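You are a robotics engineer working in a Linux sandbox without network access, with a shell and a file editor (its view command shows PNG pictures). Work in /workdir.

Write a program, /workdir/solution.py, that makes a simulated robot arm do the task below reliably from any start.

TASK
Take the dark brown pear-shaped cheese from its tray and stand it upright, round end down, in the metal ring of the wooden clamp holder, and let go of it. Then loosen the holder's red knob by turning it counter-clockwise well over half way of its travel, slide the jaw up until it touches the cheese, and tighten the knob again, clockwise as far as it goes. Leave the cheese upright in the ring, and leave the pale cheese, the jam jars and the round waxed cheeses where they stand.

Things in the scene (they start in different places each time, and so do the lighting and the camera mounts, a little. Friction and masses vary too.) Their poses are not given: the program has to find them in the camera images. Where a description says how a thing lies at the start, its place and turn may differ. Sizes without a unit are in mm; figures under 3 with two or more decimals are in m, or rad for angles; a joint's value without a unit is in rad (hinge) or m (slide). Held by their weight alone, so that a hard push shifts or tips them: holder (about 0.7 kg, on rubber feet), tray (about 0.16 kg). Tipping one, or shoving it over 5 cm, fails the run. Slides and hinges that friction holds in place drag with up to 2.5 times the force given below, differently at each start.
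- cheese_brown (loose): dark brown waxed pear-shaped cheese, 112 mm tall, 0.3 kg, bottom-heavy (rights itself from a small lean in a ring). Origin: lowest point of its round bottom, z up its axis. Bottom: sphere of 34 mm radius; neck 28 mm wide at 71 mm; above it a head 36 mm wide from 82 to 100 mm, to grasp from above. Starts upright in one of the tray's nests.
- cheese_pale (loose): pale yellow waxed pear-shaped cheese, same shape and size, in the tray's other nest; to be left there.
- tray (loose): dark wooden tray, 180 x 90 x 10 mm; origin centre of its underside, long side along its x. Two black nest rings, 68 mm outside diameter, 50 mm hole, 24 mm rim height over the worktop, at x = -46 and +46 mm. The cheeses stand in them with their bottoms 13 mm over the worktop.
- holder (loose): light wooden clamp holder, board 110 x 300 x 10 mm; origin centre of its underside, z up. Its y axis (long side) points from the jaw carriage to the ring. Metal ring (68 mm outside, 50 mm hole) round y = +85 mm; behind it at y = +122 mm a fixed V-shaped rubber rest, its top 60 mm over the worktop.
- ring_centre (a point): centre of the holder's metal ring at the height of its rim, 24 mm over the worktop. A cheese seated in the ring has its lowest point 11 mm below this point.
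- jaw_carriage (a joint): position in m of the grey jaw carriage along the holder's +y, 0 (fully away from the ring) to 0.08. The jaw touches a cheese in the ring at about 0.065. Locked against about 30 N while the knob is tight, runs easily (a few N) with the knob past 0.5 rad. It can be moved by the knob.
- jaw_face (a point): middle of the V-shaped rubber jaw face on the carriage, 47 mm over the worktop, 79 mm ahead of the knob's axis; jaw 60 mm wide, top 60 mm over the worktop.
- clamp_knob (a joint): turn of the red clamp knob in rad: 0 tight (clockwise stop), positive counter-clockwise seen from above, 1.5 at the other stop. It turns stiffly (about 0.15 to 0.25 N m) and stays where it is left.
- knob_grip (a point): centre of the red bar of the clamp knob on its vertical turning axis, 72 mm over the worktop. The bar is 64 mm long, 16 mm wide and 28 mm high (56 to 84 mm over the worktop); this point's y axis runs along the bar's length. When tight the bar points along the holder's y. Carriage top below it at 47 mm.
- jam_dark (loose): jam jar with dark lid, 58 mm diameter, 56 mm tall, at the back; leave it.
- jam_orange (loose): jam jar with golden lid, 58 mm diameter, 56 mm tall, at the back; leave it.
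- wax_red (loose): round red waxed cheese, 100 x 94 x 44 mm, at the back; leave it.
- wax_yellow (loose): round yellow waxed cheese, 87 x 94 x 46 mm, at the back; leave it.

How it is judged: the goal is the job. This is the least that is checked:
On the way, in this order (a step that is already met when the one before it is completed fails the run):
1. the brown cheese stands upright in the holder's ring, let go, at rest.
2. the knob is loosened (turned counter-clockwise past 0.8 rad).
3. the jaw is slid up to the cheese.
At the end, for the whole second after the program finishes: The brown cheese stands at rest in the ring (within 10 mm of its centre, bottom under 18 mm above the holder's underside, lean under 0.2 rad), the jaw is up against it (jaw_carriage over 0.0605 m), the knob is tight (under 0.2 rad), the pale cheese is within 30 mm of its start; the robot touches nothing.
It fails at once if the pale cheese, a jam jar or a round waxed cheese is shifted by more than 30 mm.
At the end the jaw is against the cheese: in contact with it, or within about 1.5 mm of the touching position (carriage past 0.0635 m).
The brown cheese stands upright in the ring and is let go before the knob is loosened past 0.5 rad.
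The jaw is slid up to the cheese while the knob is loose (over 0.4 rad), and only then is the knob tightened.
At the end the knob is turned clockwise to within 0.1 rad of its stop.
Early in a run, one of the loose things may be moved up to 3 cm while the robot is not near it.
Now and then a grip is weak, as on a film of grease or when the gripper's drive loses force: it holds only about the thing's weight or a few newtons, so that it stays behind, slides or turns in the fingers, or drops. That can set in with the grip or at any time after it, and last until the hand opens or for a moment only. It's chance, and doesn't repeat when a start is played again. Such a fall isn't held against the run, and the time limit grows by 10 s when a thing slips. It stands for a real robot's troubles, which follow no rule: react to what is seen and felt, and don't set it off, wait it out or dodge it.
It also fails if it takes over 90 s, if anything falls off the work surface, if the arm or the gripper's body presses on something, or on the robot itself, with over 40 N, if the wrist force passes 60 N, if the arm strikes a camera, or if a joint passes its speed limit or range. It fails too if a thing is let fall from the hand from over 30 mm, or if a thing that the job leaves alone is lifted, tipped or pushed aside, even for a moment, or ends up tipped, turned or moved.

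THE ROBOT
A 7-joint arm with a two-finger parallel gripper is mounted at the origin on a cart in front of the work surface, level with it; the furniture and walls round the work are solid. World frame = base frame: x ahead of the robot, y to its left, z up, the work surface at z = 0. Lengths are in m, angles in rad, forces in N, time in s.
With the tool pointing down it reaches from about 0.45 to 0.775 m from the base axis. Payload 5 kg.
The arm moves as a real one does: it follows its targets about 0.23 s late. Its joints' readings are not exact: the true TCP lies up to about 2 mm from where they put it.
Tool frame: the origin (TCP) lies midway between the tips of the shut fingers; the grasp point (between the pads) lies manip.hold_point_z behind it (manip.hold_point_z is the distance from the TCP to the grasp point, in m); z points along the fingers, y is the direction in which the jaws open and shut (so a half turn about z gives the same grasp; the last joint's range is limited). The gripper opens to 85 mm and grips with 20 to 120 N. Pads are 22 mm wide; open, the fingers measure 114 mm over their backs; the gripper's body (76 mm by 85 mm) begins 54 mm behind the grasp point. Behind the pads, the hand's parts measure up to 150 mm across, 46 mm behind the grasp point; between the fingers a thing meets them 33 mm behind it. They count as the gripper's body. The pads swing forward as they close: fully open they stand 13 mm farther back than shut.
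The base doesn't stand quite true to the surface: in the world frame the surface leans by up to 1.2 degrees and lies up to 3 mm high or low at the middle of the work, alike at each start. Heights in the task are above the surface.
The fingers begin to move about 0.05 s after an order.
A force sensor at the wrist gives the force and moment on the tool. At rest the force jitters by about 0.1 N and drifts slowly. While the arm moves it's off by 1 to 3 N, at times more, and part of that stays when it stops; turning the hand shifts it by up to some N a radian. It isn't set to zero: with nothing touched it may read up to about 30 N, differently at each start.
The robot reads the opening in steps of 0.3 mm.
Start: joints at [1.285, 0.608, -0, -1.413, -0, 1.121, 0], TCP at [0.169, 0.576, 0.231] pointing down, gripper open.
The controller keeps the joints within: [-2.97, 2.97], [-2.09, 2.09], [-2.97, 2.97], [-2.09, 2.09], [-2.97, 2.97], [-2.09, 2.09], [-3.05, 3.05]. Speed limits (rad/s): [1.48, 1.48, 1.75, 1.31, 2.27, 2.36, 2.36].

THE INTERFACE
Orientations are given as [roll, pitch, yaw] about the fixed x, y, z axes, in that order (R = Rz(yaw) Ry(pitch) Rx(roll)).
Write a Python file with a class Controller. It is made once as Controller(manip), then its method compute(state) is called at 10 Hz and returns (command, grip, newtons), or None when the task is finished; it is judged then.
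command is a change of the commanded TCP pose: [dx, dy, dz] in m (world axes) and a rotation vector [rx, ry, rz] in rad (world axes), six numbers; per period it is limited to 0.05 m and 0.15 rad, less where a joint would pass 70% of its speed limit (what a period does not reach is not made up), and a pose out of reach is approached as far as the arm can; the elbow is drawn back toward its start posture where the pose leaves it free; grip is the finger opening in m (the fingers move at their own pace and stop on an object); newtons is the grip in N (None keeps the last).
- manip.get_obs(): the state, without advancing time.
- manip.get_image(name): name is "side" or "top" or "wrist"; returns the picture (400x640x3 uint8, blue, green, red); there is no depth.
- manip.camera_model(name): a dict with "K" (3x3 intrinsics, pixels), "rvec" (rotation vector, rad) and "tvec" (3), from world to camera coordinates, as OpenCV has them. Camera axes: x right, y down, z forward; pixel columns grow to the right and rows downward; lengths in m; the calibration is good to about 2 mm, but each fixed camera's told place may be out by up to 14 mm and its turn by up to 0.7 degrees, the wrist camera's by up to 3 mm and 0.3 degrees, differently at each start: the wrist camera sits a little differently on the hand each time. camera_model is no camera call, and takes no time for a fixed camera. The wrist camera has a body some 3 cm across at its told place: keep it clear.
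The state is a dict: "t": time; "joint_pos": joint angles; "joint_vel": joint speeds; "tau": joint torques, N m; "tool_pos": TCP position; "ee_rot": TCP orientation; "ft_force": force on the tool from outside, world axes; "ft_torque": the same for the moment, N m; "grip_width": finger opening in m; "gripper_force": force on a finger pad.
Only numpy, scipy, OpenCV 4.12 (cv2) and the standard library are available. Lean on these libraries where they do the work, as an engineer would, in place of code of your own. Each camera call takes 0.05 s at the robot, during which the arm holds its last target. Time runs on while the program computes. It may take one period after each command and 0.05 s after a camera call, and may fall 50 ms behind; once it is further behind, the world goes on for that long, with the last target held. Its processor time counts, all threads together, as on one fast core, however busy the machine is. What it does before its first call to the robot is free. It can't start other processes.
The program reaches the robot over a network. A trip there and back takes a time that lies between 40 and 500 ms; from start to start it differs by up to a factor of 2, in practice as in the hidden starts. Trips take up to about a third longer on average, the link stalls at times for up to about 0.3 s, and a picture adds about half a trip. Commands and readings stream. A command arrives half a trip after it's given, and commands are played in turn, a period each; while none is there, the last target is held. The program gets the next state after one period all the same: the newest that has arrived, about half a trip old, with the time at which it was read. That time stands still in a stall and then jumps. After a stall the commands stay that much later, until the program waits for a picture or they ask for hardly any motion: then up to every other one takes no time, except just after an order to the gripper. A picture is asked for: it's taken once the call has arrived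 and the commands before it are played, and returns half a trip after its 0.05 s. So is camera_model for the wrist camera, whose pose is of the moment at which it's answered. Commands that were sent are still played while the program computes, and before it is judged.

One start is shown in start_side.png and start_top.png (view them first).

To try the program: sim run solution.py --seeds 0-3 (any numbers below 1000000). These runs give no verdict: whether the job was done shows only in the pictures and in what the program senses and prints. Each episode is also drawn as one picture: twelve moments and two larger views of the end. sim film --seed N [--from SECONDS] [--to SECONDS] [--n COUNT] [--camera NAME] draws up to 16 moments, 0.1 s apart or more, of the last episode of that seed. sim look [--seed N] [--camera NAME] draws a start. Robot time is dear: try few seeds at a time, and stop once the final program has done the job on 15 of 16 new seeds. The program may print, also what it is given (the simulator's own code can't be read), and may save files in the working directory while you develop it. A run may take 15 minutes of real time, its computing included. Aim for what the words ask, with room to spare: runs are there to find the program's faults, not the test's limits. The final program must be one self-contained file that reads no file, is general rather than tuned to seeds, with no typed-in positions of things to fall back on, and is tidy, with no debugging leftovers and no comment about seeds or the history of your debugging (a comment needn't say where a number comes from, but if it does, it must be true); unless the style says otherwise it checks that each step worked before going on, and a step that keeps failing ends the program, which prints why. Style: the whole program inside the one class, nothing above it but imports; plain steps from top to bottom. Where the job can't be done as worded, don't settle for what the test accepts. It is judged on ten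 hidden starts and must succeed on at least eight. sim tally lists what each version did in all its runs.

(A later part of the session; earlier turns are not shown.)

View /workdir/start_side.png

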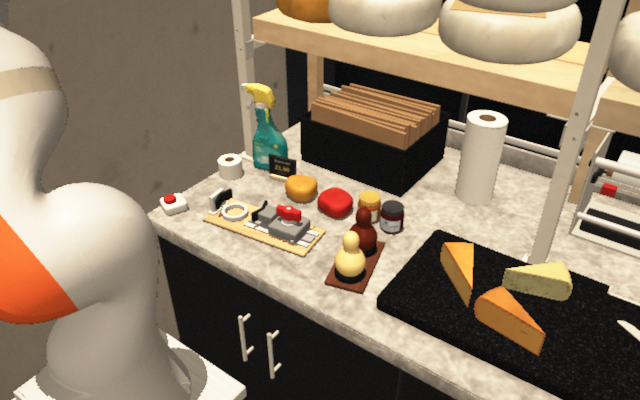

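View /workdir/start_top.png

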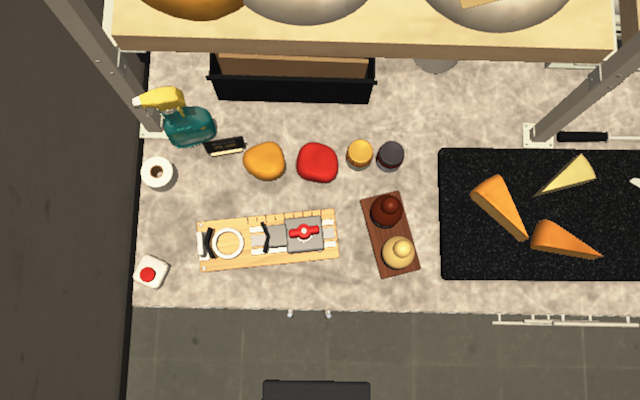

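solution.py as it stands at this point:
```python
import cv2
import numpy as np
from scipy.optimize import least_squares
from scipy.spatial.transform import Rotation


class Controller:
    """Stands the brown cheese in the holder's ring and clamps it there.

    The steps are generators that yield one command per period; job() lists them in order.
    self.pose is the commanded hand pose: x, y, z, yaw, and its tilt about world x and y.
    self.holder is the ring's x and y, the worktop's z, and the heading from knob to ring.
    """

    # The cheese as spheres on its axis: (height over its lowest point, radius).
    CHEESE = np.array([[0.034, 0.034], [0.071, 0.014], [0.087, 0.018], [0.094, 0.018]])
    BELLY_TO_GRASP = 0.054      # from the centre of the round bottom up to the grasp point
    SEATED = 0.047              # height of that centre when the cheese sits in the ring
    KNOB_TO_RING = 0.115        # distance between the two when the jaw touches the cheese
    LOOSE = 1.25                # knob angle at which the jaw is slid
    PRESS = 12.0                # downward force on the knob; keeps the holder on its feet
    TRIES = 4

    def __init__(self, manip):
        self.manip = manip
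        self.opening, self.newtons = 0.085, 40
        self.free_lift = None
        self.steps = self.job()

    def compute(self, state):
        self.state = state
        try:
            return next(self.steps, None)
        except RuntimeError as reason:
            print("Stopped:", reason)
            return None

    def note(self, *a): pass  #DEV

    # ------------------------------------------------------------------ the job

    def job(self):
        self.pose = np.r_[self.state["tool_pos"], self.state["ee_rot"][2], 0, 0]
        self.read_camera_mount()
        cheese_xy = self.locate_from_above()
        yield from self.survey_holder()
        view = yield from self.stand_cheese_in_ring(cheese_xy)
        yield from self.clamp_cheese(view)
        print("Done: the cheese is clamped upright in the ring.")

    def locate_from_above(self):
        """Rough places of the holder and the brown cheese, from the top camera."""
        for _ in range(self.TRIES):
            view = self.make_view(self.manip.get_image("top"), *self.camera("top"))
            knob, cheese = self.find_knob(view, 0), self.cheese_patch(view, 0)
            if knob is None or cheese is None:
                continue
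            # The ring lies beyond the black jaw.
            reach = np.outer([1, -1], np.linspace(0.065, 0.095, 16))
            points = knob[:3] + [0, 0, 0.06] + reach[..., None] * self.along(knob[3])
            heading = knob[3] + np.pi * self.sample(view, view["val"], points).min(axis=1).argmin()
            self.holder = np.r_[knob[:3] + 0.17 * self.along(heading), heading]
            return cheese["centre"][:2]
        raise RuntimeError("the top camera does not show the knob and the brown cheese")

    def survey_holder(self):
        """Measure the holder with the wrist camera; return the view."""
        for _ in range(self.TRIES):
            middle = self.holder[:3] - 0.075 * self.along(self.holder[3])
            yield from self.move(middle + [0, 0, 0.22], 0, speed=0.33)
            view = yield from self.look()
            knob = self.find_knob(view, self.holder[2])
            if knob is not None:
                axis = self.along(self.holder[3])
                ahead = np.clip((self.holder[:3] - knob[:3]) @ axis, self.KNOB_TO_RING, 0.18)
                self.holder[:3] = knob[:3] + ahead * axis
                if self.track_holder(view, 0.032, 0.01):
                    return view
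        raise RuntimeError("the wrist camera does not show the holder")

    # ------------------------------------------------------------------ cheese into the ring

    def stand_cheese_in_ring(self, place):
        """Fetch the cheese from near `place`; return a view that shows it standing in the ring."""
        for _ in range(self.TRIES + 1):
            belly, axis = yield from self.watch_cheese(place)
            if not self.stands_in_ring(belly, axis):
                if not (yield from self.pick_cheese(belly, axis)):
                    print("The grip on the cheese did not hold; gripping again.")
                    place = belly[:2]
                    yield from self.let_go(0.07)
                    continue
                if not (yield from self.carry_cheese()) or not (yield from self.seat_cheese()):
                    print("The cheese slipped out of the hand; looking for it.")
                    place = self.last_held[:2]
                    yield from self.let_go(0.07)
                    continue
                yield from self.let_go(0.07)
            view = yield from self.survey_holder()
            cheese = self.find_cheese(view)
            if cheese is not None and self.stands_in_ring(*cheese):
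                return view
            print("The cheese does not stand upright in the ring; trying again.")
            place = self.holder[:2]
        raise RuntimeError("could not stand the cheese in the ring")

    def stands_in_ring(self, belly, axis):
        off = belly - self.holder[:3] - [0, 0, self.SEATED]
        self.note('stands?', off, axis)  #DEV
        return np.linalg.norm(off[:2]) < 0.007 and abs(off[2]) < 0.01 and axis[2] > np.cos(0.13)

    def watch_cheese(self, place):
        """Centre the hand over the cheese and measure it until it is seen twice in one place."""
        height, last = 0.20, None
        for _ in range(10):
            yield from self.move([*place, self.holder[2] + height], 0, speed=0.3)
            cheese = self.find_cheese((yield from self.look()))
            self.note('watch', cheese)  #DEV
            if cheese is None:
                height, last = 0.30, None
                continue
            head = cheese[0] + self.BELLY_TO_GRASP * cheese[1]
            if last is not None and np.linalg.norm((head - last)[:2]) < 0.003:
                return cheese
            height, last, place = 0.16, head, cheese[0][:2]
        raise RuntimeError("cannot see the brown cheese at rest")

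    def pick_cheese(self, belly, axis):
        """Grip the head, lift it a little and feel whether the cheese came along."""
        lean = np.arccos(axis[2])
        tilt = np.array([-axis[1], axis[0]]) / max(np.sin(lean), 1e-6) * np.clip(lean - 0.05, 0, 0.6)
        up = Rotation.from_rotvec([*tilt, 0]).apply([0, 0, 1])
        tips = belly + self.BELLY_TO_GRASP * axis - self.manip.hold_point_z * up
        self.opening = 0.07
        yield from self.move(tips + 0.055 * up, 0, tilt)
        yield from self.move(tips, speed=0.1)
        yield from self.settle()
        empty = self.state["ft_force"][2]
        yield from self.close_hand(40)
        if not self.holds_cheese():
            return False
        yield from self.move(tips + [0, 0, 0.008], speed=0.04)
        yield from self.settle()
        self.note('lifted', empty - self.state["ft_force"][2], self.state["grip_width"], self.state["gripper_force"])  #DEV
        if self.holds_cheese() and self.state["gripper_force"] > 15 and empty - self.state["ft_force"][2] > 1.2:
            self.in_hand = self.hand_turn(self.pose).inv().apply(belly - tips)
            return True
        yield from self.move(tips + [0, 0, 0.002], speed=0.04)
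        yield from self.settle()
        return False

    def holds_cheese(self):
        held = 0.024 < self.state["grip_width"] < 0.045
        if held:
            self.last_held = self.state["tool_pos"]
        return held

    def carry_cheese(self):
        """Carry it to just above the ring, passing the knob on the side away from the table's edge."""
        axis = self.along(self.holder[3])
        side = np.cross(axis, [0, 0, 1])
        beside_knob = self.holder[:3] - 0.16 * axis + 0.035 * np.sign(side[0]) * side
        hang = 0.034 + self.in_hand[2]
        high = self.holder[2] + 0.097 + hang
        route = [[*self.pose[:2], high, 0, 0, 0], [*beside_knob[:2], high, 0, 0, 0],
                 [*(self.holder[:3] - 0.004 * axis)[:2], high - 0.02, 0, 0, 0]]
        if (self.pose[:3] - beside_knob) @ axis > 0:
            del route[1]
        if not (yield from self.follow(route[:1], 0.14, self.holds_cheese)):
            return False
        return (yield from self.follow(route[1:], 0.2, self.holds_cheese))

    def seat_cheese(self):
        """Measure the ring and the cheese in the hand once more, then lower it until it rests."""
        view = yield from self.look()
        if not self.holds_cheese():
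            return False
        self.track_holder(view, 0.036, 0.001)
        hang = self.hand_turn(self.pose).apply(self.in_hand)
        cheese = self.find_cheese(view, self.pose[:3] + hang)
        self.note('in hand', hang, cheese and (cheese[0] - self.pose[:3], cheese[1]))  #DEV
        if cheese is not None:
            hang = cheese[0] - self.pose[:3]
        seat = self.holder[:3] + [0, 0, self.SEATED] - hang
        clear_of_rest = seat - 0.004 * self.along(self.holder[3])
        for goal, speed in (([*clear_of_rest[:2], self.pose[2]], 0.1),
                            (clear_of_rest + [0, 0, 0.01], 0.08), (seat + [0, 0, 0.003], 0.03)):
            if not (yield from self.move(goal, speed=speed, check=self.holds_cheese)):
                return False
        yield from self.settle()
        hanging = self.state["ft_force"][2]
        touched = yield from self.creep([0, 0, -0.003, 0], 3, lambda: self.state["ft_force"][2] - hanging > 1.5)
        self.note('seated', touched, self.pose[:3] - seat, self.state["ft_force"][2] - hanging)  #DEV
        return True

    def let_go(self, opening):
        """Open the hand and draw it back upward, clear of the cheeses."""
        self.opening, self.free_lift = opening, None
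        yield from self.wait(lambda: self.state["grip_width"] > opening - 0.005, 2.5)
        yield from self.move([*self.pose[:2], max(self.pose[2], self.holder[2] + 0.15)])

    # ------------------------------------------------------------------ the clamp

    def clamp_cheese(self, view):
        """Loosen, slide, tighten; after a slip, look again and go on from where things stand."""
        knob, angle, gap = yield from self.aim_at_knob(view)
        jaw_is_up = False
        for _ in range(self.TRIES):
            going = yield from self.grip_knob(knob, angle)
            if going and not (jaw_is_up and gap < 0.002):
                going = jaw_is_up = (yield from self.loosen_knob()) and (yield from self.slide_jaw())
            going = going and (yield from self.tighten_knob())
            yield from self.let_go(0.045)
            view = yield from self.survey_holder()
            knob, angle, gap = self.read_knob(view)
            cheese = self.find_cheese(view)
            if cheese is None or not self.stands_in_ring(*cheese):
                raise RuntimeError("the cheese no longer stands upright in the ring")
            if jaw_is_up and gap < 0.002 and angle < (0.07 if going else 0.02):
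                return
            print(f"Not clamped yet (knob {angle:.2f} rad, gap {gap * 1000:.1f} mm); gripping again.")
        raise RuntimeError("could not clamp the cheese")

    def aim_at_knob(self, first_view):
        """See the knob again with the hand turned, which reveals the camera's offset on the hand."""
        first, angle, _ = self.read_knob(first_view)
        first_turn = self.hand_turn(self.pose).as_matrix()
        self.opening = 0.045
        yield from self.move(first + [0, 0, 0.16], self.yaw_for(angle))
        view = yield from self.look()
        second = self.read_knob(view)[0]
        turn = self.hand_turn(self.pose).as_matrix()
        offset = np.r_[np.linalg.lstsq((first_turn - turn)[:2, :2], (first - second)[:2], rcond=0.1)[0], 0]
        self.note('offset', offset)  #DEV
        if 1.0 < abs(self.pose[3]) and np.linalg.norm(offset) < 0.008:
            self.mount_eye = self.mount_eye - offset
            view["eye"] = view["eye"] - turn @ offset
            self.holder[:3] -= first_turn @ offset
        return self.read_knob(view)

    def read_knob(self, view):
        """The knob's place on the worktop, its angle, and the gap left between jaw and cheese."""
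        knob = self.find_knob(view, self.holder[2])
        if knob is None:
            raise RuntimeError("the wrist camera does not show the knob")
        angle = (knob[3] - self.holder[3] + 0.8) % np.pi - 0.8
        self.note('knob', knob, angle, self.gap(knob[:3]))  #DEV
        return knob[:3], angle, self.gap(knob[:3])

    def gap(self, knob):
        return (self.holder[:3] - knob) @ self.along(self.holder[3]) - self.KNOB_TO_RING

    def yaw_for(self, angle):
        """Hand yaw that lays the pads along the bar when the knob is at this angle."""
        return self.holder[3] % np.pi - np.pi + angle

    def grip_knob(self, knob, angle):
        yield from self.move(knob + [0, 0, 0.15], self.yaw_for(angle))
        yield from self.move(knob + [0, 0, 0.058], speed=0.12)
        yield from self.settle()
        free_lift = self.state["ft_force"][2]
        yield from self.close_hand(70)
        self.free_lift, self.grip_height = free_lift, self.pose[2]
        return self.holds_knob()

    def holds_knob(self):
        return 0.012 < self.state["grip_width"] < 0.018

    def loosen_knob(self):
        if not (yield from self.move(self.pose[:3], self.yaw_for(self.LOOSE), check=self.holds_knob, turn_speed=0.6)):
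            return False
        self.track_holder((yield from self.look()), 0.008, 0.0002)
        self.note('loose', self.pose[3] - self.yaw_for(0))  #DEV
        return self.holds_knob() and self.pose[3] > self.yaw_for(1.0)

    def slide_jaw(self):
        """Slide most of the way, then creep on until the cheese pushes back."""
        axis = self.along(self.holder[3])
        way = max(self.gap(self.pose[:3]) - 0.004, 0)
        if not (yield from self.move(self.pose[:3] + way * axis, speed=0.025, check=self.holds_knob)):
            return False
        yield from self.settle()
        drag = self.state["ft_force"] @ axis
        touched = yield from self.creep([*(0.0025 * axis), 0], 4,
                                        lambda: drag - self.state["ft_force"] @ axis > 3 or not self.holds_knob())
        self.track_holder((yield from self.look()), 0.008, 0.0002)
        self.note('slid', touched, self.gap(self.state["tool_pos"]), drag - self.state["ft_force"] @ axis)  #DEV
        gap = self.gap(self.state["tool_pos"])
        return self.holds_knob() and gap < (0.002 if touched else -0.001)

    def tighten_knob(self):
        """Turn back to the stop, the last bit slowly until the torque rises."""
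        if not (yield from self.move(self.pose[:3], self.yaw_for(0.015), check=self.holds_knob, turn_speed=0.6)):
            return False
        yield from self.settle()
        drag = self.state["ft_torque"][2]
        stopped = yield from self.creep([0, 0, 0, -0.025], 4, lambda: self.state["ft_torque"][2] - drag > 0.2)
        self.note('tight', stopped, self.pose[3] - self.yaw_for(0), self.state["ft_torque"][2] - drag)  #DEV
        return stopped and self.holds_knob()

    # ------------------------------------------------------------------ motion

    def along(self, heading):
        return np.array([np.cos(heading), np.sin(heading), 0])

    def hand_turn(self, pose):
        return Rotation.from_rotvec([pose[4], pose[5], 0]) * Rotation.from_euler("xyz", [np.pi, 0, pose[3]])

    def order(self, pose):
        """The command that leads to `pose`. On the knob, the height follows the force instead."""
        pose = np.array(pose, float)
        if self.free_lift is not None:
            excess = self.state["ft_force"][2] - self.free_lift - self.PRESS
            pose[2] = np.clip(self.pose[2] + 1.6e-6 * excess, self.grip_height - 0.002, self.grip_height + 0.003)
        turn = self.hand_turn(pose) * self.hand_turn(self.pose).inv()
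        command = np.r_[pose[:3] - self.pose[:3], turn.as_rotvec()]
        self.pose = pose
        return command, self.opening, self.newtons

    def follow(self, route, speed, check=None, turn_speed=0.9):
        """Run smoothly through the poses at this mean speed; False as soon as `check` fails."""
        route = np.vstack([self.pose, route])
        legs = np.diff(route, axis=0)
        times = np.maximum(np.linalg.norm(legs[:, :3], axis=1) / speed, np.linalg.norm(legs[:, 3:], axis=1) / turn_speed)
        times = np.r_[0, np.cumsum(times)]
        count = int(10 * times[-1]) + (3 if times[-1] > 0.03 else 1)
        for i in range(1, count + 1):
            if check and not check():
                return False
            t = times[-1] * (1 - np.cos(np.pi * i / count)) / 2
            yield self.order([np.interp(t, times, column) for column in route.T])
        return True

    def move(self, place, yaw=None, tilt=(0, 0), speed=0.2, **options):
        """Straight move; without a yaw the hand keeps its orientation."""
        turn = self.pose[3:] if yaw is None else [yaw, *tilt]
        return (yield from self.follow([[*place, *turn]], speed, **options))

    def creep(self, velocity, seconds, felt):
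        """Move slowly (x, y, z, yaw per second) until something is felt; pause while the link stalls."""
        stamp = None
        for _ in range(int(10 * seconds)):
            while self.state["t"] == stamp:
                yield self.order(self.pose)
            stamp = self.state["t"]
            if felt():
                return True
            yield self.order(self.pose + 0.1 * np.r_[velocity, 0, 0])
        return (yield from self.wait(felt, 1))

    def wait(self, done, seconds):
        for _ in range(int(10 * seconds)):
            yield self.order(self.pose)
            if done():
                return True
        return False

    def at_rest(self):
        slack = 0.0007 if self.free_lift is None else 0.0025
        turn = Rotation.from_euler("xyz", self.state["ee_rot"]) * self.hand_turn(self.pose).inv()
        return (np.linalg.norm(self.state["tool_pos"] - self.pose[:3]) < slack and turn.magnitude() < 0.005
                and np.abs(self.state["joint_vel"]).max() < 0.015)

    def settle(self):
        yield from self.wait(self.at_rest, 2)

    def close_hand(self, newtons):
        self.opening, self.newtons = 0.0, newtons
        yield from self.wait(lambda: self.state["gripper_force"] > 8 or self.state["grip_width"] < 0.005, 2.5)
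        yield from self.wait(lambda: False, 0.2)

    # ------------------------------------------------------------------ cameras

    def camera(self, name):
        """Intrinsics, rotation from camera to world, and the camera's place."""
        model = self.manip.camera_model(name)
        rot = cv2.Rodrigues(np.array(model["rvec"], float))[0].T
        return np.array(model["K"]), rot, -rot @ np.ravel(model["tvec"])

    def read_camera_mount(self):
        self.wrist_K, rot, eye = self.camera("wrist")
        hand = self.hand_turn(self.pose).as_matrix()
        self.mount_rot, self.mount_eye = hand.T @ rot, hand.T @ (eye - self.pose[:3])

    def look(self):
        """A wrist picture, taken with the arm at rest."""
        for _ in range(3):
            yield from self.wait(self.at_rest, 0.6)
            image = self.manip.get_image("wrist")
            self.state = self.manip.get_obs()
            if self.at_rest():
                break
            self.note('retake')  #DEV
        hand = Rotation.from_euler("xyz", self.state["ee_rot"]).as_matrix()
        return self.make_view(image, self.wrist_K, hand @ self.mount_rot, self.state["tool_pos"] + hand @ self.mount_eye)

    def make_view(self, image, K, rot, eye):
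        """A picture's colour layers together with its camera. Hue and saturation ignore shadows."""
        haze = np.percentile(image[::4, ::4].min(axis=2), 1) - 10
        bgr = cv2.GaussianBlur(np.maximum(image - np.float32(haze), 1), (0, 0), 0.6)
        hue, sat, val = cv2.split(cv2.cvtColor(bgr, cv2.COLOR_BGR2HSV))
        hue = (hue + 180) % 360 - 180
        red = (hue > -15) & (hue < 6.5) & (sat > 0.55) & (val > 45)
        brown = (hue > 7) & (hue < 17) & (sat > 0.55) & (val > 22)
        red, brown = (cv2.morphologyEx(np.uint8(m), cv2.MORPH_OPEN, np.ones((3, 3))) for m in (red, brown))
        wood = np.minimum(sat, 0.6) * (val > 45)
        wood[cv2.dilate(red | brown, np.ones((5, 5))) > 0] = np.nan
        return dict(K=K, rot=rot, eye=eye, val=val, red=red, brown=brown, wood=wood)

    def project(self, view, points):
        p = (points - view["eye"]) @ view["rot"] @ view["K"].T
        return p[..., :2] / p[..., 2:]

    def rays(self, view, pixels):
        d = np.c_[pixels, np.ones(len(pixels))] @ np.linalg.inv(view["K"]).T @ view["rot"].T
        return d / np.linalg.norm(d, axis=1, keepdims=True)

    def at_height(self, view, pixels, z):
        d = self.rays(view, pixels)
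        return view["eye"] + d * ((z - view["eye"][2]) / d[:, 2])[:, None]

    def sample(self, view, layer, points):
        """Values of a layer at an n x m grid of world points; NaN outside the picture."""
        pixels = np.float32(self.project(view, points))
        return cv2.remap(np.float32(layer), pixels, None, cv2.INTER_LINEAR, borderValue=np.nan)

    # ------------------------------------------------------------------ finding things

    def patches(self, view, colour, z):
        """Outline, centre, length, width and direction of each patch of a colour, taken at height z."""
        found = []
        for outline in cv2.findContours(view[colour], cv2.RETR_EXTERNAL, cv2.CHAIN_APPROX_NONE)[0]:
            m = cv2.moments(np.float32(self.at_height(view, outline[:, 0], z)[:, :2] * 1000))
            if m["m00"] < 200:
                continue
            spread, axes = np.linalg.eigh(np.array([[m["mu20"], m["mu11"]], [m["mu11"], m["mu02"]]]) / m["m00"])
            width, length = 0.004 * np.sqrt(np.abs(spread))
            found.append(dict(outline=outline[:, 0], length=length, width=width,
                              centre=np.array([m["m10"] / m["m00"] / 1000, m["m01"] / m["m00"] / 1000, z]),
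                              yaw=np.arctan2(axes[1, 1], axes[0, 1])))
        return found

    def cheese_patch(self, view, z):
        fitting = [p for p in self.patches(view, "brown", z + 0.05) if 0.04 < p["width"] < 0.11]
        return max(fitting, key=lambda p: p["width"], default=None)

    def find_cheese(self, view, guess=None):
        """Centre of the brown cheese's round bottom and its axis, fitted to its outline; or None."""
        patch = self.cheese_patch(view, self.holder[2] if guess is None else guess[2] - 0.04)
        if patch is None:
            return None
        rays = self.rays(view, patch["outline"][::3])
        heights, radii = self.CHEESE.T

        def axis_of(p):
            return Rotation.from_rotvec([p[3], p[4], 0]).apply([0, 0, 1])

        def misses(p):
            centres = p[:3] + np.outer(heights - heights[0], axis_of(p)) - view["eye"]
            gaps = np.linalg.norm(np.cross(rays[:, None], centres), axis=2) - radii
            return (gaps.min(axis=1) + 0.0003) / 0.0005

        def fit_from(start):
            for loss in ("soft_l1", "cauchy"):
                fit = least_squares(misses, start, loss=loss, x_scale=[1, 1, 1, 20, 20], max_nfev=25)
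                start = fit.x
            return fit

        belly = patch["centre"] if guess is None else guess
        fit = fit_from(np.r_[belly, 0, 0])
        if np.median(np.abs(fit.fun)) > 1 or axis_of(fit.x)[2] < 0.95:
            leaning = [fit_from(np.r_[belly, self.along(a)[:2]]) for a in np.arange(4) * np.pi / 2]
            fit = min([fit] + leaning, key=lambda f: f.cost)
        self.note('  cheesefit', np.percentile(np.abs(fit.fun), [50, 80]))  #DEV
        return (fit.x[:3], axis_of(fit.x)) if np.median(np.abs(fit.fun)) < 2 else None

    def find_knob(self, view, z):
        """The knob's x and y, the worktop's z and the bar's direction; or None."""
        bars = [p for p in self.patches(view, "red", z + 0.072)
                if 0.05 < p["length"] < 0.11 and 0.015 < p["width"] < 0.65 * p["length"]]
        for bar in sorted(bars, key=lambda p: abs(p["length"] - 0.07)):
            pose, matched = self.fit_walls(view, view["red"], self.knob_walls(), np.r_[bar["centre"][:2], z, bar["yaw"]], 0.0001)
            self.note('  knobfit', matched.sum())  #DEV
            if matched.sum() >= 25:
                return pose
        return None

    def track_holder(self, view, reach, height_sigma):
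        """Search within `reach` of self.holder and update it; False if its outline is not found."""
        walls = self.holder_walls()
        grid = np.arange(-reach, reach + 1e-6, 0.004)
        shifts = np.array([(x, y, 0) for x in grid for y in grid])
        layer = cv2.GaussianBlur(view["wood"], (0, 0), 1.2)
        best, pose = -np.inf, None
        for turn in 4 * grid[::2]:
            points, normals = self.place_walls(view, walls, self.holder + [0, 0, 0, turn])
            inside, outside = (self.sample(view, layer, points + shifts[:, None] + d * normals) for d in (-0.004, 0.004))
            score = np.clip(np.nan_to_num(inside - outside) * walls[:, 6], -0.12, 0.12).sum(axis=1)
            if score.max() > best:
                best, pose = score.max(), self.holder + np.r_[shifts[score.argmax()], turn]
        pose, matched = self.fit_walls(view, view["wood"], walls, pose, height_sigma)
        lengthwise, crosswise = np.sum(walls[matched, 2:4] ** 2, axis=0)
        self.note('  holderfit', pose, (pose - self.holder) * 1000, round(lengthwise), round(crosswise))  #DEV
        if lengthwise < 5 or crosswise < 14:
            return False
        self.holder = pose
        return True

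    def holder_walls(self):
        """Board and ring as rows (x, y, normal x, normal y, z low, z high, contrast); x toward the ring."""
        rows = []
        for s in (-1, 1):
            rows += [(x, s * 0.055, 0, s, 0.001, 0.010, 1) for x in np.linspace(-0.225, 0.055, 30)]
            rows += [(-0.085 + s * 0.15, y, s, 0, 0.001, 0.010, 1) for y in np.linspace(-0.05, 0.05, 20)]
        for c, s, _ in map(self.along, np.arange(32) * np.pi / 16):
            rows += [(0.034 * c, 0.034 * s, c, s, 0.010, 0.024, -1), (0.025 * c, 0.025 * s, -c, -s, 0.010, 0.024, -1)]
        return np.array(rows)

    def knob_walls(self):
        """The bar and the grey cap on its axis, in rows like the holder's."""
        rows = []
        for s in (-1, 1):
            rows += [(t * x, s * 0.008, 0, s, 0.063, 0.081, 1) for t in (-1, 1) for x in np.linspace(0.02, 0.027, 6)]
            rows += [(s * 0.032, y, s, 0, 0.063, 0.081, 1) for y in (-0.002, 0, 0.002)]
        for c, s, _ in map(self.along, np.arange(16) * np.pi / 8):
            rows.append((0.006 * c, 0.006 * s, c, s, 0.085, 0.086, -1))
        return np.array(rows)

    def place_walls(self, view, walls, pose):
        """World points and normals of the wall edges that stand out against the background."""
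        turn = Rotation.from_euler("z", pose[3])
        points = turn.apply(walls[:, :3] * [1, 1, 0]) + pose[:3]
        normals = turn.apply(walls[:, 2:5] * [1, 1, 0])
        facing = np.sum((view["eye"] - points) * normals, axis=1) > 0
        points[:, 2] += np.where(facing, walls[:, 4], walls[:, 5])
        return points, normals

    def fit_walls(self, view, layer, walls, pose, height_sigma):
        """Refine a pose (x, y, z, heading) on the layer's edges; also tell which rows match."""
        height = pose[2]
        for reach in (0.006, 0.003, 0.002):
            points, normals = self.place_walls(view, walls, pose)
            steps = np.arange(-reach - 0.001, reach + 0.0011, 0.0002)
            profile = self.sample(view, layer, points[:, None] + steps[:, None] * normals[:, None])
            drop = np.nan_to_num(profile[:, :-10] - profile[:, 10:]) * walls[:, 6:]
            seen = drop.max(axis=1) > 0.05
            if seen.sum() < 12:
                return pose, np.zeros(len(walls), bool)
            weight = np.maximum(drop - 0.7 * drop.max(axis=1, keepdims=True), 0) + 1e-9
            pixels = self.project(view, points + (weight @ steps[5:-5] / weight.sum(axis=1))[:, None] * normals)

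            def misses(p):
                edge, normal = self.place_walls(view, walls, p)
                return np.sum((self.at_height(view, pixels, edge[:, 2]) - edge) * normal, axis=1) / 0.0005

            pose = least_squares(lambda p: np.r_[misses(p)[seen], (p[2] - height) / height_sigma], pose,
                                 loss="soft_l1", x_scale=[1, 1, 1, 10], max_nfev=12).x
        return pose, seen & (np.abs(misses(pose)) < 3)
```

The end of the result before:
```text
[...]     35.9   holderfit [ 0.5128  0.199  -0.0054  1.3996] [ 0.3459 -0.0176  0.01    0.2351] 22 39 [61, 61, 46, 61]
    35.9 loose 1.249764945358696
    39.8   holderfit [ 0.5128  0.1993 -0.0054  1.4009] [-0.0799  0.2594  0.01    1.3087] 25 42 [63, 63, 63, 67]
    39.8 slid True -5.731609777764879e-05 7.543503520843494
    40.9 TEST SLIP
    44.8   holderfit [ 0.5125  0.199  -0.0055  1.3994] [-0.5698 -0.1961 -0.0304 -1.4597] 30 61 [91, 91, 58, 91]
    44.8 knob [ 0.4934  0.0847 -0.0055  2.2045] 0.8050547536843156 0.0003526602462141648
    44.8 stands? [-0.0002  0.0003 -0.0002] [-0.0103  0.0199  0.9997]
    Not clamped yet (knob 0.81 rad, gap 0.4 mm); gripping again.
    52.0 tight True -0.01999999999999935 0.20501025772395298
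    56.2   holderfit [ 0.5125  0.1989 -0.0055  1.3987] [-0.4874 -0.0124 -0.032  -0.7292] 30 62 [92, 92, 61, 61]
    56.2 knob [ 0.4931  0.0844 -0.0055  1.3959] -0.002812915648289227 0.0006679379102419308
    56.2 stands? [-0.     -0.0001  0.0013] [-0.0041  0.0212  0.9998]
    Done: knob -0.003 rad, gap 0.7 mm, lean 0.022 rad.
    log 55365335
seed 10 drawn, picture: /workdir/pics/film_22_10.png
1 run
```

```bash
cd /workdir; python3 - <<'E'
s=open('src.py').read()
def rep(a,b):
    global s
    assert a in s,a
    s=s.replace(a,b)
rep("if going and not (jaw_is_up and gap < 0.002):","if going and (not jaw_is_up or gap > self.TOUCHING or angle > 0.5):")
rep("if jaw_is_up and gap < 0.002 and","if jaw_is_up and gap <= self.TOUCHING and")
rep("gap < (0.002 if touched else -0.001)","gap < (self.TOUCHING if touched else -0.001)")
rep("    LOOSE = ","    TOUCHING = 0.0015           # largest measured gap that still counts as touching\n    LOOSE = ")
open('src.py','w').write(s)
import re
o=''.join(l for l in s.splitlines(True) if '#DEV' not in l).replace('\n\n\n    # ---','\n\n    # ---')
open('solution.py','w').write(o)
E
cat solution.py; sim run solution.py --seeds 100-105
```

```text
import cv2
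import numpy as np
from scipy.optimize import least_squares
from scipy.spatial.transform import Rotation


class Controller:
    """Stands the brown cheese in the holder's ring and clamps it there.

    The steps are generators that yield one command per period; job() lists them in order.
    self.pose is the commanded hand pose: x, y, z, yaw, and its tilt about world x and y.
    self.holder is the ring's x and y, the worktop's z, and the heading from knob to ring.
    """

    # The cheese as spheres on its axis: (height over its lowest point, radius).
    CHEESE = np.array([[0.034, 0.034], [0.071, 0.014], [0.087, 0.018], [0.094, 0.018]])
    BELLY_TO_GRASP = 0.054      # from the centre of the round bottom up to the grasp point
    SEATED = 0.047              # height of that centre when the cheese sits in the ring
    KNOB_TO_RING = 0.1155       # distance between the two when the jaw touches the cheese
    TOUCHING = 0.0015           # largest measured gap that still counts as touching
    LOOSE = 1.25                # knob angle at which the jaw is slid
    PRESS = 12.0                # downward force on the knob; keeps the holder on its feet
    SHELF_LIMIT = 0.71          # farther ahead than this the hand would meet the shelf
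    TRIES = 4

    def __init__(self, manip):
        self.manip = manip
        self.opening, self.newtons = 0.085, 40
        self.free_lift = None       # while the knob is held: the upward force read with the hand free
        self.steps = self.job()

    def compute(self, state):
        self.state = state
        try:
            return next(self.steps, None)
        except RuntimeError as reason:
            print("Stopped:", reason)
            return None

    # ------------------------------------------------------------------ the job

    def job(self):
        self.pose = np.r_[self.state["tool_pos"], self.state["ee_rot"][2], 0, 0]
        self.read_camera_mount()
        place, to_pale = self.locate_from_above()
        yield from self.survey_holder()
        belly, axis, view = yield from self.watch_cheese(place)
        self.pale = belly[:2] + to_pale
        view = yield from self.stand_cheese_in_ring(belly, axis, view)
        yield from self.clamp_cheese(view)

    def locate_from_above(self):
        """Rough places of the holder and the brown cheese, from the top camera."""
        for _ in range(self.TRIES):
            view = self.make_view(self.manip.get_image("top"), *self.camera("top"))
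            knob, patches = self.find_knob(view, 0), self.cheese_patches(view, 0)
            if knob is None or not patches:
                continue
            # The ring lies beyond the black jaw.
            reach = np.outer([1, -1], np.linspace(0.065, 0.095, 16))
            points = knob[:3] + [0, 0, 0.06] + reach[..., None] * self.along(knob[3])
            heading = knob[3] + np.pi * self.sample(view, view["val"], points).min(axis=1).argmin()
            self.holder = np.r_[knob[:3] + 0.17 * self.along(heading), heading]
            return patches[0]["centre"], self.toward_other_nest(view, patches[0]["centre"])
        raise RuntimeError("the top camera does not show the knob and the brown cheese")

    def toward_other_nest(self, view, cheese):
        """Offset from the brown cheese to the pale one: the way in which the tray extends."""
        tray = np.array([(x, y, 0) for x in np.linspace(-0.04, 0.13, 18) for y in np.linspace(-0.04, 0.04, 9)])
        angles = np.radians(np.arange(0, 360, 4))
        points = [Rotation.from_euler("z", a).apply(tray) + [*cheese[:2], 0.02] for a in angles]
        dark_wood = (view["brown_hue"] < 26) & (view["val"] < 200)
        cover = np.nansum(self.sample(view, dark_wood, np.array(points)), axis=1)
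        return 0.092 * self.along(angles[cover.argmax()])[:2]

    def survey_holder(self):
        """Measure the holder with the wrist camera; return the view."""
        for _ in range(self.TRIES):
            middle = self.holder[:3] - 0.075 * self.along(self.holder[3])
            yield from self.move(middle + [0, 0, 0.22], 0, speed=0.33)
            view = yield from self.look()
            knob = self.find_knob(view, self.holder[2])
            if knob is not None:
                axis = self.along(self.holder[3])
                ahead = np.clip((self.holder[:3] - knob[:3]) @ axis, self.KNOB_TO_RING, 0.18)
                self.holder[:3] = knob[:3] + ahead * axis
                if self.track_holder(view, 0.032, 0.012):
                    return view
        raise RuntimeError("the wrist camera does not show the holder")

    # ------------------------------------------------------------------ cheese into the ring

    def stand_cheese_in_ring(self, belly, axis, view):
        """Move the cheese to the ring; return a view that shows it standing there, let go."""
        place = None
        for _ in range(self.TRIES):
            if place is not None:
                belly, axis, view = yield from self.watch_cheese(place)
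            if not self.stands_in_ring(belly, axis):
                picked = yield from self.pick_cheese(belly, axis, view)
                seated = picked and (yield from self.carry_cheese()) and (yield from self.seat_cheese())
                yield from self.let_go(0.06)
                if not seated:
                    print("The grip on the cheese did not hold; looking for it again.")
                    place = self.last_held if picked else belly
                    continue
            view = yield from self.survey_holder()
            cheese = self.find_cheese(view)
            if cheese is not None and self.stands_in_ring(*cheese):
                return view
            print("The cheese does not stand upright in the ring; trying again.")
            place = self.holder if cheese is None else cheese[0]
        raise RuntimeError("could not stand the cheese in the ring")

    def stands_in_ring(self, belly, axis):
        off = belly - self.holder[:3] - [0, 0, self.SEATED]
        return np.linalg.norm(off[:2]) < 0.007 and abs(off[2]) < 0.01 and axis[2] > np.cos(0.11)

    def watch_cheese(self, place):
        """Centre the hand over the cheese and measure it until it is seen twice in one place."""
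        search = [(0.62, place[1]), (0.62, 0.2), (0.62, -0.2), (0.5, 0.1)]
        height, last = 0.2, None
        for _ in range(12):
            x = np.clip(place[0], 0.46, self.SHELF_LIMIT - 0.05)
            yield from self.move([x, np.clip(place[1], -0.33, 0.3), self.holder[2] + height], 0, speed=0.3)
            view = yield from self.look()
            cheese, patches = self.find_cheese(view), self.cheese_patches(view, self.holder[2])
            if cheese is not None:
                head = cheese[0] + self.BELLY_TO_GRASP * cheese[1]
                if last is not None and np.linalg.norm((head - last)[:2]) < 0.003:
                    return *cheese, view
                height, last, place = 0.17, head, cheese[0]
            elif patches and np.linalg.norm(patches[0]["centre"][:2] - place[:2]) > 0.02:
                height, last, place = 0.22, None, patches[0]["centre"]
            elif search:
                height, last, place = 0.28, None, search.pop(0)
        raise RuntimeError("cannot see the brown cheese at rest")

    def pick_cheese(self, belly, axis, view):
        """Grip the head, lift it a little and feel whether the cheese came along."""
        head = belly + self.BELLY_TO_GRASP * axis
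        if head[0] > self.SHELF_LIMIT or np.linalg.norm(head[:2]) < 0.42:
            raise RuntimeError("the cheese has come to lie out of reach")
        lying = axis[2] < np.cos(0.6)
        if lying:
            # Pads on both sides of the head, the camera on the side away from the shelf.
            yaw, tilt = (np.arctan2(axis[1], axis[0]) + 2.6) % np.pi - 2.6, np.zeros(2)
            tips = np.r_[head[:2], max(head[2] - 0.013, self.holder[2] + 0.007)]
            if not self.room_for_fingers(view, tips, yaw):
                raise RuntimeError("the cheese lies where the fingers have no room beside its head")
            self.opening, above = 0.048, np.r_[tips[:2], self.holder[2] + 0.15]
        else:
            yaw, tilt = 0, self.tilt_toward(axis)
            up = Rotation.from_rotvec([*tilt, 0]).apply([0, 0, 1])
            tips = head - self.manip.hold_point_z * up
            self.opening, above = 0.06, tips + 0.055 * up
        yield from self.move(above, yaw, tilt)
        yield from self.move(tips, speed=0.1)
        yield from self.settle()
        empty = self.state["ft_force"][2]
        yield from self.close_hand(20)
        width = self.state["grip_width"]
        if not 0.026 < width < 0.042:
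            return False
        if lying:
            belly = yield from self.roll_upright(belly, axis)
            tips = self.pose[:3]
        # Should the cheese slip out, the fingers must not shut above it on the way down.
        self.opening = width - 0.003
        yield from self.move(tips + [0, 0, 0.008], speed=0.04)
        yield from self.settle()
        weight = empty - self.state["ft_force"][2]
        if self.holds_cheese() and self.state["gripper_force"] > 10 and weight > 1:
            self.in_hand = self.hand_turn(self.pose).inv().apply(belly - tips)
            return True
        yield from self.move(tips + [0, 0, 0.002], speed=0.04)
        yield from self.settle()
        return False

    def room_for_fingers(self, view, tips, yaw):
        """Whether bare worktop shows where the fingers go down; high up they clear the low things."""
        if tips[2] > self.holder[2] + 0.05:
            return True
        ahead, across = self.along(yaw), self.along(yaw + np.pi / 2)
        points = [[tips + a * ahead + s * b * across for a in (-0.008, 0, 0.008) for b in (0.027, 0.03, 0.033)]
                  for s in (-1, 1)]
        bare = self.sample(view, view["wood"], np.array(points)) < 0.38
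        return bare.mean(axis=1).min() > 0.6

    def roll_upright(self, belly, axis):
        """Pinch the head so lightly that it pivots, and roll the cheese upright; return its new centre."""
        self.opening = self.state["grip_width"] + 0.0003
        for _ in range(3):
            yield from self.wait(lambda: False, 0.6)
            self.opening += (self.state["gripper_force"] - 5) / 35000
        start = np.arccos(axis[2])
        flat = self.along(np.arctan2(axis[1], axis[0]))
        grip_to_tips = self.pose[:3] - belly - self.BELLY_TO_GRASP * axis
        route = []
        for lean in np.linspace(start, 0, 12)[1:]:
            centre = belly - 0.034 * (start - lean) * flat
            head = centre + self.BELLY_TO_GRASP * (np.sin(lean) * flat + [0, 0, np.cos(lean)])
            route.append([*(head + grip_to_tips), *self.pose[3:]])
        yield from self.follow(route, 0.08)
        yield from self.settle()
        return centre

    def tilt_toward(self, axis):
        """Tilt about x and y that takes the vertical toward `axis`; none for a slight lean."""
        lean = np.arccos(axis[2])
        return np.array([-axis[1], axis[0]]) / np.sin(lean) * min(lean, 0.6) if lean > 0.07 else np.zeros(2)

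    def holds_cheese(self):
        held = self.state["grip_width"] > self.opening + 0.0008 or self.state["gripper_force"] > 2
        if held:
            self.last_held = self.state["tool_pos"]
        return held

    def carry_cheese(self):
        """Carry it low along the holder's far side, away from the table's edge, to above the ring."""
        axis = self.along(self.holder[3])
        side = np.cross(axis, [0, 0, 1])
        side *= np.sign(side[0])
        ring = self.holder[:3] + [0, 0, 0.034 + self.in_hand[2]]      # the cheese's bottom at worktop height
        offset = self.pose[:3] - ring
        height = 0.064 if offset @ side > 0.075 else 0.097              # over the round cheeses, or the knob too
        start = np.r_[self.pose[:2], max(ring[2] + height, self.pose[2] + 0.02)]
        route = [ring + along * axis + beside * side + [0, 0, up]
                 for along, beside, up in ((-0.165, 0.08, height), (-0.07, 0.06, 0.068)) if offset @ axis < along - 0.03]
        route.append(ring - 0.004 * axis + [0, 0, 0.075])
        leg = (route[0] - start)[:2]
        nearest = start[:2] + leg * np.clip((self.pale - start[:2]) @ leg / max(leg @ leg, 1e-9), 0, 1)
        clearance = np.linalg.norm(nearest - self.pale)
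        if clearance < 0.085:
            route.insert(0, np.r_[self.pale + (nearest - self.pale) * 0.105 / clearance, start[2]])
        return ((yield from self.move(start, speed=0.18, check=self.holds_cheese))
                and (yield from self.follow([[*point, 0, 0, 0] for point in route], 0.27, self.holds_cheese)))

    def seat_cheese(self):
        """Measure the ring and the cheese in the hand once more, then lower it until it rests."""
        for _ in range(3):
            view = yield from self.look()
            if not self.holds_cheese():
                return False
            if self.track_holder(view, 0.036):
                break
            # The cheese hides the ring: bring the camera, which sits ahead of the hand, over it.
            yield from self.move(self.pose[:3] - [0.03, 0, 0], speed=0.15)
        else:
            raise RuntimeError("cannot see the ring below the cheese")
        hang = self.hand_turn(self.pose).apply(self.in_hand)
        cheese = self.find_cheese(view, self.pose[:3] + hang)
        tilt = np.zeros(2)
        if cheese is not None:
            tilt = -self.tilt_toward(cheese[1])
            hang = Rotation.from_rotvec([*tilt, 0]).apply(cheese[0] - self.pose[:3])
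        seat = self.holder[:3] + [0, 0, self.SEATED] - hang
        clear_of_rest = seat - 0.004 * self.along(self.holder[3])
        hanging = self.state["ft_force"][2]

        def hangs_free(margin=6):
            return self.holds_cheese() and self.state["ft_force"][2] - hanging < margin

        for goal, speed in (([*clear_of_rest[:2], self.pose[2]], 0.1),
                            (clear_of_rest + [0, 0, 0.012], 0.07), (seat + [0, 0, 0.0045], 0.03)):
            if not (yield from self.move(goal, 0, tilt, speed, check=hangs_free)):
                return self.holds_cheese()
        yield from self.settle()
        yield from self.creep([0, 0, -0.0025, 0], 3, lambda: not hangs_free(1.8))
        return True

    def let_go(self, opening):
        """Open the hand and draw it back upward, clear of the cheeses."""
        self.opening, self.free_lift = opening, None
        yield from self.wait(lambda: self.state["grip_width"] > opening - 0.005, 2.5)
        yield from self.move([*self.pose[:2], max(self.pose[2], self.holder[2] + 0.15)])

    # ------------------------------------------------------------------ the clamp

    def clamp_cheese(self, view):
        """Loosen, slide, tighten; after a slip, look again and go on from where things stand."""
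        knob, angle, gap = yield from self.aim_at_knob(view)
        jaw_is_up = False
< truncated lines 284-414 >
...self, velocity, seconds, felt):
        """Move slowly (x, y, z, yaw per second) until something is felt; pause while the link stalls."""
        stamp = None
        for _ in range(int(10 * seconds)):
            while self.state["t"] == stamp:
                yield self.order(self.pose)
            stamp = self.state["t"]
            if felt():
                return True
            yield self.order(self.pose + 0.1 * np.r_[velocity, 0, 0])
        return (yield from self.wait(felt, 1))

    def wait(self, done, seconds):
        for _ in range(int(10 * seconds)):
            yield self.order(self.pose)
            if done():
                return True
        return False

    def at_rest(self):
        slack = 0.0007 if self.free_lift is None else 0.0025
        turn = Rotation.from_euler("xyz", self.state["ee_rot"]) * self.hand_turn(self.pose).inv()
        return np.linalg.norm(self.state["tool_pos"] - self.pose[:3]) < slack and turn.magnitude() < 0.004

    def settle(self):
        yield from self.wait(self.at_rest, 2)

    def close_hand(self, newtons):
        self.opening, self.newtons = 0.0, newtons
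        yield from self.wait(lambda: self.state["gripper_force"] > 8 or self.state["grip_width"] < 0.005, 2.5)
        yield from self.wait(lambda: False, 0.2)

    # ------------------------------------------------------------------ cameras

    def camera(self, name):
        """Intrinsics, rotation from camera to world, and the camera's place."""
        model = self.manip.camera_model(name)
        rot = cv2.Rodrigues(np.array(model["rvec"], float))[0].T
        return np.array(model["K"]), rot, -rot @ np.ravel(model["tvec"])

    def read_camera_mount(self):
        self.wrist_K, rot, eye = self.camera("wrist")
        hand = self.hand_turn(self.pose).as_matrix()
        self.mount_rot, self.mount_eye = hand.T @ rot, hand.T @ (eye - self.pose[:3])

    def look(self):
        """A wrist picture, taken with the arm at rest."""
        for _ in range(3):
            yield from self.wait(self.at_rest, 0.6)
            image = self.manip.get_image("wrist")
            self.state = self.manip.get_obs()
            if self.at_rest():
                break
        else:
            if self.free_lift is None:      # the arm has cut a command short: go on from where it is
                self.pose = np.r_[self.state["tool_pos"], self.state["ee_rot"][2], 0, 0]
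        hand = Rotation.from_euler("xyz", self.state["ee_rot"]).as_matrix()
        return self.make_view(image, self.wrist_K, hand @ self.mount_rot, self.state["tool_pos"] + hand @ self.mount_eye)

    def make_view(self, image, K, rot, eye):
        """A picture's colour layers together with its camera. Hue and saturation ignore shadows."""
        bgr = cv2.GaussianBlur(np.float32(image), (0, 0), 0.6)
        _, raw_sat, val = cv2.split(cv2.cvtColor(bgr, cv2.COLOR_BGR2HSV))
        # Balancing on the pale worktop keeps glossy highlights from shifting the hue.
        pale = bgr[::4, ::4][((val > 100) & (val < 250) & (raw_sat < 0.38))[::4, ::4]]
        light = np.median(pale / pale.max(axis=1, keepdims=True), axis=0) ** 0.85
        hue, sat, _ = cv2.split(cv2.cvtColor(bgr / light, cv2.COLOR_BGR2HSV))
        hue = (hue + 180) % 360 - 180
        red = (hue > -15) & (hue < 7) & (sat > 0.42) & (val > 45)
        brown_hue = np.where((hue > 6) & (sat > 0.35) & (val > 20), hue, 180)
        wood = np.minimum(raw_sat, 0.6)
        wood[cv2.dilate(np.uint8(red | (brown_hue < 21) | (val < 35)), np.ones((5, 5))) > 0] = np.nan
        return dict(K=K, rot=rot, eye=eye, val=val, red=red, brown_hue=brown_hue, wood=wood)

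    def project(self, view, points):
        p = (points - view["eye"]) @ view["rot"] @ view["K"].T
        return p[..., :2] / p[..., 2:]

    def rays(self, view, pixels):
        d = np.c_[pixels, np.ones(len(pixels))] @ np.linalg.inv(view["K"]).T @ view["rot"].T
        return d / np.linalg.norm(d, axis=1, keepdims=True)

    def at_height(self, view, pixels, z):
        d = self.rays(view, pixels)
        return view["eye"] + d * ((z - view["eye"][2]) / d[:, 2])[:, None]

    def sample(self, view, layer, points):
        """Values of a layer at an n x m grid of world points; NaN outside the picture."""
        pixels = np.float32(self.project(view, points))
        return cv2.remap(np.float32(layer), pixels, None, cv2.INTER_LINEAR, borderValue=np.nan)

    # ------------------------------------------------------------------ finding things

    def patches(self, view, mask, z):
        """Outline, centre, length, width and direction of each patch of a mask, taken at height z."""
        found = []
        mask = cv2.morphologyEx(np.uint8(mask), cv2.MORPH_OPEN, np.ones((3, 3)))
        for outline in cv2.findContours(mask, cv2.RETR_EXTERNAL, cv2.CHAIN_APPROX_NONE)[0]:
            if len(outline) < 30:
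                continue
            m = cv2.moments(np.float32(self.at_height(view, outline[:, 0], z)[:, :2] * 1000))
            if m["m00"] < 200:
                continue
            spread, axes = np.linalg.eigh(np.array([[m["mu20"], m["mu11"]], [m["mu11"], m["mu02"]]]) / m["m00"])
            width, length = 0.004 * np.sqrt(np.abs(spread))
            found.append(dict(outline=outline[:, 0], length=length, width=width,
                              centre=np.array([m["m10"] / m["m00"] / 1000, m["m01"] / m["m00"] / 1000, z]),
                              yaw=np.arctan2(axes[1, 1], axes[0, 1])))
        return found

    def cheese_patches(self, view, z):
        """Cheese-sized brown patches, the roundest first.

        Cheese and tray are close in hue and glare shifts both, so several hue limits are tried.
        """
        found = [p for limit in (13, 14.5, 16, 18, 20.5, 23, 26)
                 for p in self.patches(view, view["brown_hue"] < limit, z + 0.05)
                 if 0.04 < p["width"] < 0.1 and p["length"] < 0.15]
        return sorted(found, key=lambda p: abs(p["width"] - 0.067) + abs(p["length"] - 0.07))

    def find_cheese(self, view, guess=None):
        """Centre of the brown cheese's round bottom and its axis, fitted to its outline; or None."""
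        patches = self.cheese_patches(view, self.holder[2] if guess is None else guess[2] - 0.04)[:8]
        if not patches:
            return None
        starts = [(p["outline"], p["centre"] if guess is None else guess) for p in patches]
        fits = [self.fit_cheese(view, *start, [0, 0]) for start in starts]
        best = np.argmin([fit[0] for fit in fits])
        if fits[best][0] > 0.0008 or fits[best][2][2] < 0.95:
            fits += [self.fit_cheese(view, *starts[best], self.along(a)[:2]) for a in np.arange(4) * np.pi / 2]
        miss, centre, axis = min(fits, key=lambda fit: fit[0])
        return (centre, axis) if miss < 0.0011 else None

    def fit_cheese(self, view, outline, belly, tilt):
        """Make the sight lines through the outline graze the cheese: (typical miss, centre, axis)."""
        inside = np.all((outline > 1) & (outline < np.array(view["val"].shape[::-1]) - 2), axis=1)
        rays = self.rays(view, outline[inside][::3])
        distance = np.linalg.norm(belly - view["eye"])
        heights, radii = self.CHEESE.T

        def axis_of(p):
            return Rotation.from_rotvec([p[3], p[4], 0]).apply([0, 0, 1])

        def misses(p):
            centres = p[:3] + np.outer(heights - heights[0], axis_of(p)) - view["eye"]
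            gaps = np.linalg.norm(np.cross(rays[:, None], centres), axis=2) - radii
            return (gaps.min(axis=1) + 0.0003) * distance / np.linalg.norm(centres[0])

        p = np.r_[belly, tilt]
        for loss in ("soft_l1", "cauchy"):
            p = least_squares(lambda p: misses(p) / 0.0005, p, loss=loss, x_scale=[1, 1, 1, 20, 20], max_nfev=25).x
        return np.minimum(np.abs(misses(p)), 0.003).mean(), p[:3], axis_of(p)

    def find_knob(self, view, z):
        """The knob's x and y, the worktop's z and the bar's direction; or None."""
        bars = [p for p in self.patches(view, view["red"], z + 0.072)
                if 0.05 < p["length"] < 0.11 and 0.015 < p["width"] < 0.65 * p["length"]]
        for bar in sorted(bars, key=lambda p: abs(p["length"] - 0.07)):
            pose, matched = self.fit_walls(view, view["red"], self.knob_walls(), np.r_[bar["centre"][:2], z, bar["yaw"]], 1e-5)
            if matched.sum() >= 25:
                return pose
        return None

    def track_holder(self, view, reach, height_slack=1e-5):
        """Search within `reach` of self.holder and update it; False if its outline is not found."""
        walls = self.holder_walls()
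        grid = np.arange(-reach, reach + 1e-6, 0.004)
        shifts = np.array([(x, y, 0) for x in grid for y in grid])
        layer = cv2.GaussianBlur(view["wood"], (0, 0), 1.2)
        scores, poses = [], []
        for turn in 4 * grid[::2]:
            points, normals = self.place_walls(view, walls, self.holder + [0, 0, 0, turn])
            inside, outside = (self.sample(view, layer, points + shifts[:, None] + d * normals) for d in (-0.003, 0.003))
            scores += list(np.clip(np.nan_to_num(inside - outside) * walls[:, 6], -0.12, 0.12).sum(axis=1))
            poses += list(self.holder + np.c_[shifts, np.full(len(shifts), turn)])
        starts = [self.holder]
        for i in np.argsort(scores)[::-1][:20]:
            if len(starts) < 4 and all(np.linalg.norm((poses[i] - s) * [1, 1, 1, 0.1]) > 0.005 for s in starts):
                starts.append(poses[i])
        fits = [self.fit_walls(view, view["wood"], walls, start, height_slack) for start in starts]
        pose, matched = max(fits, key=lambda fit: fit[1].sum())
        lengthwise, crosswise = np.sum(walls[matched, 2:4] ** 2, axis=0)
        if lengthwise < 12 or crosswise < 18:
            return False
        self.holder = pose
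        return True

    def holder_walls(self):
        """Board, rail ends and ring as rows (x, y, normal x, normal y, z low, z high, contrast).

        The origin is the ring's centre, and x points from the knob to the ring.
        """
        rows = []
        for s in (-1, 1):
            rows += [(x, s * 0.055, 0, s, 0.001, 0.010, 1) for x in np.linspace(-0.225, 0.055, 30)]
            rows += [(-0.235, s * y, -1, 0, 0.001, 0.010, 1) for y in np.linspace(0.003, 0.05, 10)]
            rows += [(0.065, s * y, 1, 0, 0.001, 0.010, 1) for y in np.linspace(0.036, 0.05, 4)]
            rows += [(-0.0495, s * y, 1, 0, 0.010, 0.013, -1) for y in (0.003, 0.008, 0.022, 0.027)]
        for c, s, _ in map(self.along, np.arange(32) * np.pi / 16):
            rows += [(0.034 * c, 0.034 * s, c, s, 0.010, 0.024, -1), (0.025 * c, 0.025 * s, -c, -s, 0.010, 0.024, -1)]
        return np.array(rows)

    def knob_walls(self):
        """The bar and the grey cap on its axis, in rows like the holder's."""
        rows = []
        for s in (-1, 1):
            rows += [(t * x, s * 0.008, 0, s, 0.063, 0.081, 1) for t in (-1, 1) for x in np.linspace(0.02, 0.027, 6)]
            rows += [(s * 0.032, y, s, 0, 0.063, 0.081, 1) for y in (-0.002, 0, 0.002)]
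        for c, s, _ in map(self.along, np.arange(16) * np.pi / 8):
            rows.append((0.006 * c, 0.006 * s, c, s, 0.085, 0.086, -1))
        return np.array(rows)

    def place_walls(self, view, walls, pose):
        """World points and normals of the wall edges that stand out against the background."""
        turn = Rotation.from_euler("z", pose[3])
        points = turn.apply(walls[:, :3] * [1, 1, 0]) + pose[:3]
        normals = turn.apply(walls[:, 2:5] * [1, 1, 0])
        facing = np.sum((view["eye"] - points) * normals, axis=1) > 0
        points[:, 2] += np.where(facing, walls[:, 4], walls[:, 5])
        return points, normals

    def fit_walls(self, view, layer, walls, pose, height_slack):
        """Refine a pose (x, y, z, heading) on the layer's edges; also tell which rows match."""
        slack = np.array([np.inf, np.inf, height_slack, np.inf])
        bounds = pose - slack, pose + slack
        for reach in (0.006, 0.003, 0.002):
            points, normals = self.place_walls(view, walls, pose)
            steps = np.arange(-reach - 0.001, reach + 0.0011, 0.0002)
            profile = self.sample(view, layer, points[:, None] + steps[:, None] * normals[:, None])
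            drop = np.nan_to_num(profile[:, :-10] - profile[:, 10:]) * walls[:, 6:]
            seen = drop.max(axis=1) > 0.05
            if seen.sum() < 12:
                return pose, np.zeros(len(walls), bool)
            weight = np.maximum(drop - 0.7 * drop.max(axis=1, keepdims=True), 0) + 1e-9
            pixels = self.project(view, points + (weight @ steps[5:-5] / weight.sum(axis=1))[:, None] * normals)

            def misses(p):
                edge, normal = self.place_walls(view, walls, p)
                return np.sum((self.at_height(view, pixels, edge[:, 2]) - edge) * normal, axis=1) / 0.0005

            pose = least_squares(lambda p: misses(p)[seen], pose, bounds=bounds, method="dogbox",
                                 loss="soft_l1", x_scale=[1, 1, 1, 10], max_nfev=15).x
        return pose, seen & (np.abs(misses(pose)) < 3)
seed 100: ran (44.53 s, 1.28 s of it while the program computed)
  peaks (forces smoothed over 0.04 s; joint_speed as a share of its limit): {'wrist_N': 31.16, 'joint_speed': 0.48}
  printed:
    Done: knob -0.001 rad, gap -0.4 mm, lean 0.002 rad.
seed 101: ran (44.68 s, 1.41 s of it while the program computed)
  peaks (forces smoothed over 0.04 s; joint_speed as a share of its limit): {'wrist_N': 26.02, 'joint_speed': 0.43}
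  printed:
    Done: knob 0.001 rad, gap -0.2 mm, lean 0.019 rad.
seed 102: ran (45.39 s, 1.27 s of it while the program computed)
  peaks (forces smoothed over 0.04 s; joint_speed as a share of its limit): {'wrist_N': 31.26, 'joint_speed': 0.43}
  printed:
    Done: knob -0.002 rad, gap -0.4 mm, lean 0.016 rad.
seed 103: ran (45.18 s, 1.49 s of it while the program computed)
  peaks (forces smoothed over 0.04 s; joint_speed as a share of its limit): {'wrist_N': 31.14, 'joint_speed': 0.46}
  printed:
    Done: knob -0.002 rad, gap -0.4 mm, lean 0.033 rad.
seed 104: ran (44.19 s, 1.47 s of it while the program computed)
  peaks (forces smoothed over 0.04 s; joint_speed as a share of its limit): {'wrist_N': 30.26, 'joint_speed': 0.47}
  printed:
    Done: knob -0.000 rad, gap -0.5 mm, lean 0.006 rad.
seed 105: ran (45.32 s, 1.52 s of it while the program computed)
  peaks (forces smoothed over 0.04 s; joint_speed as a share of its limit): {'wrist_N': 25.7, 'joint_speed': 0.42}
  printed:
    Done: knob -0.008 rad, gap 0.2 mm, lean 0.048 rad.
seed 100 drawn, picture: /workdir/pics/film_28_100.png
seed 101 drawn, picture: /workdir/pics/film_28_101.png
seed 102 drawn, picture: /workdir/pics/film_28_102.png
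seed 103 drawn, picture: /workdir/pics/film_28_103.png
seed 104 drawn, picture: /workdir/pics/film_28_104.png
seed 105 drawn, picture: /workdir/pics/film_28_105.png
6 run
```

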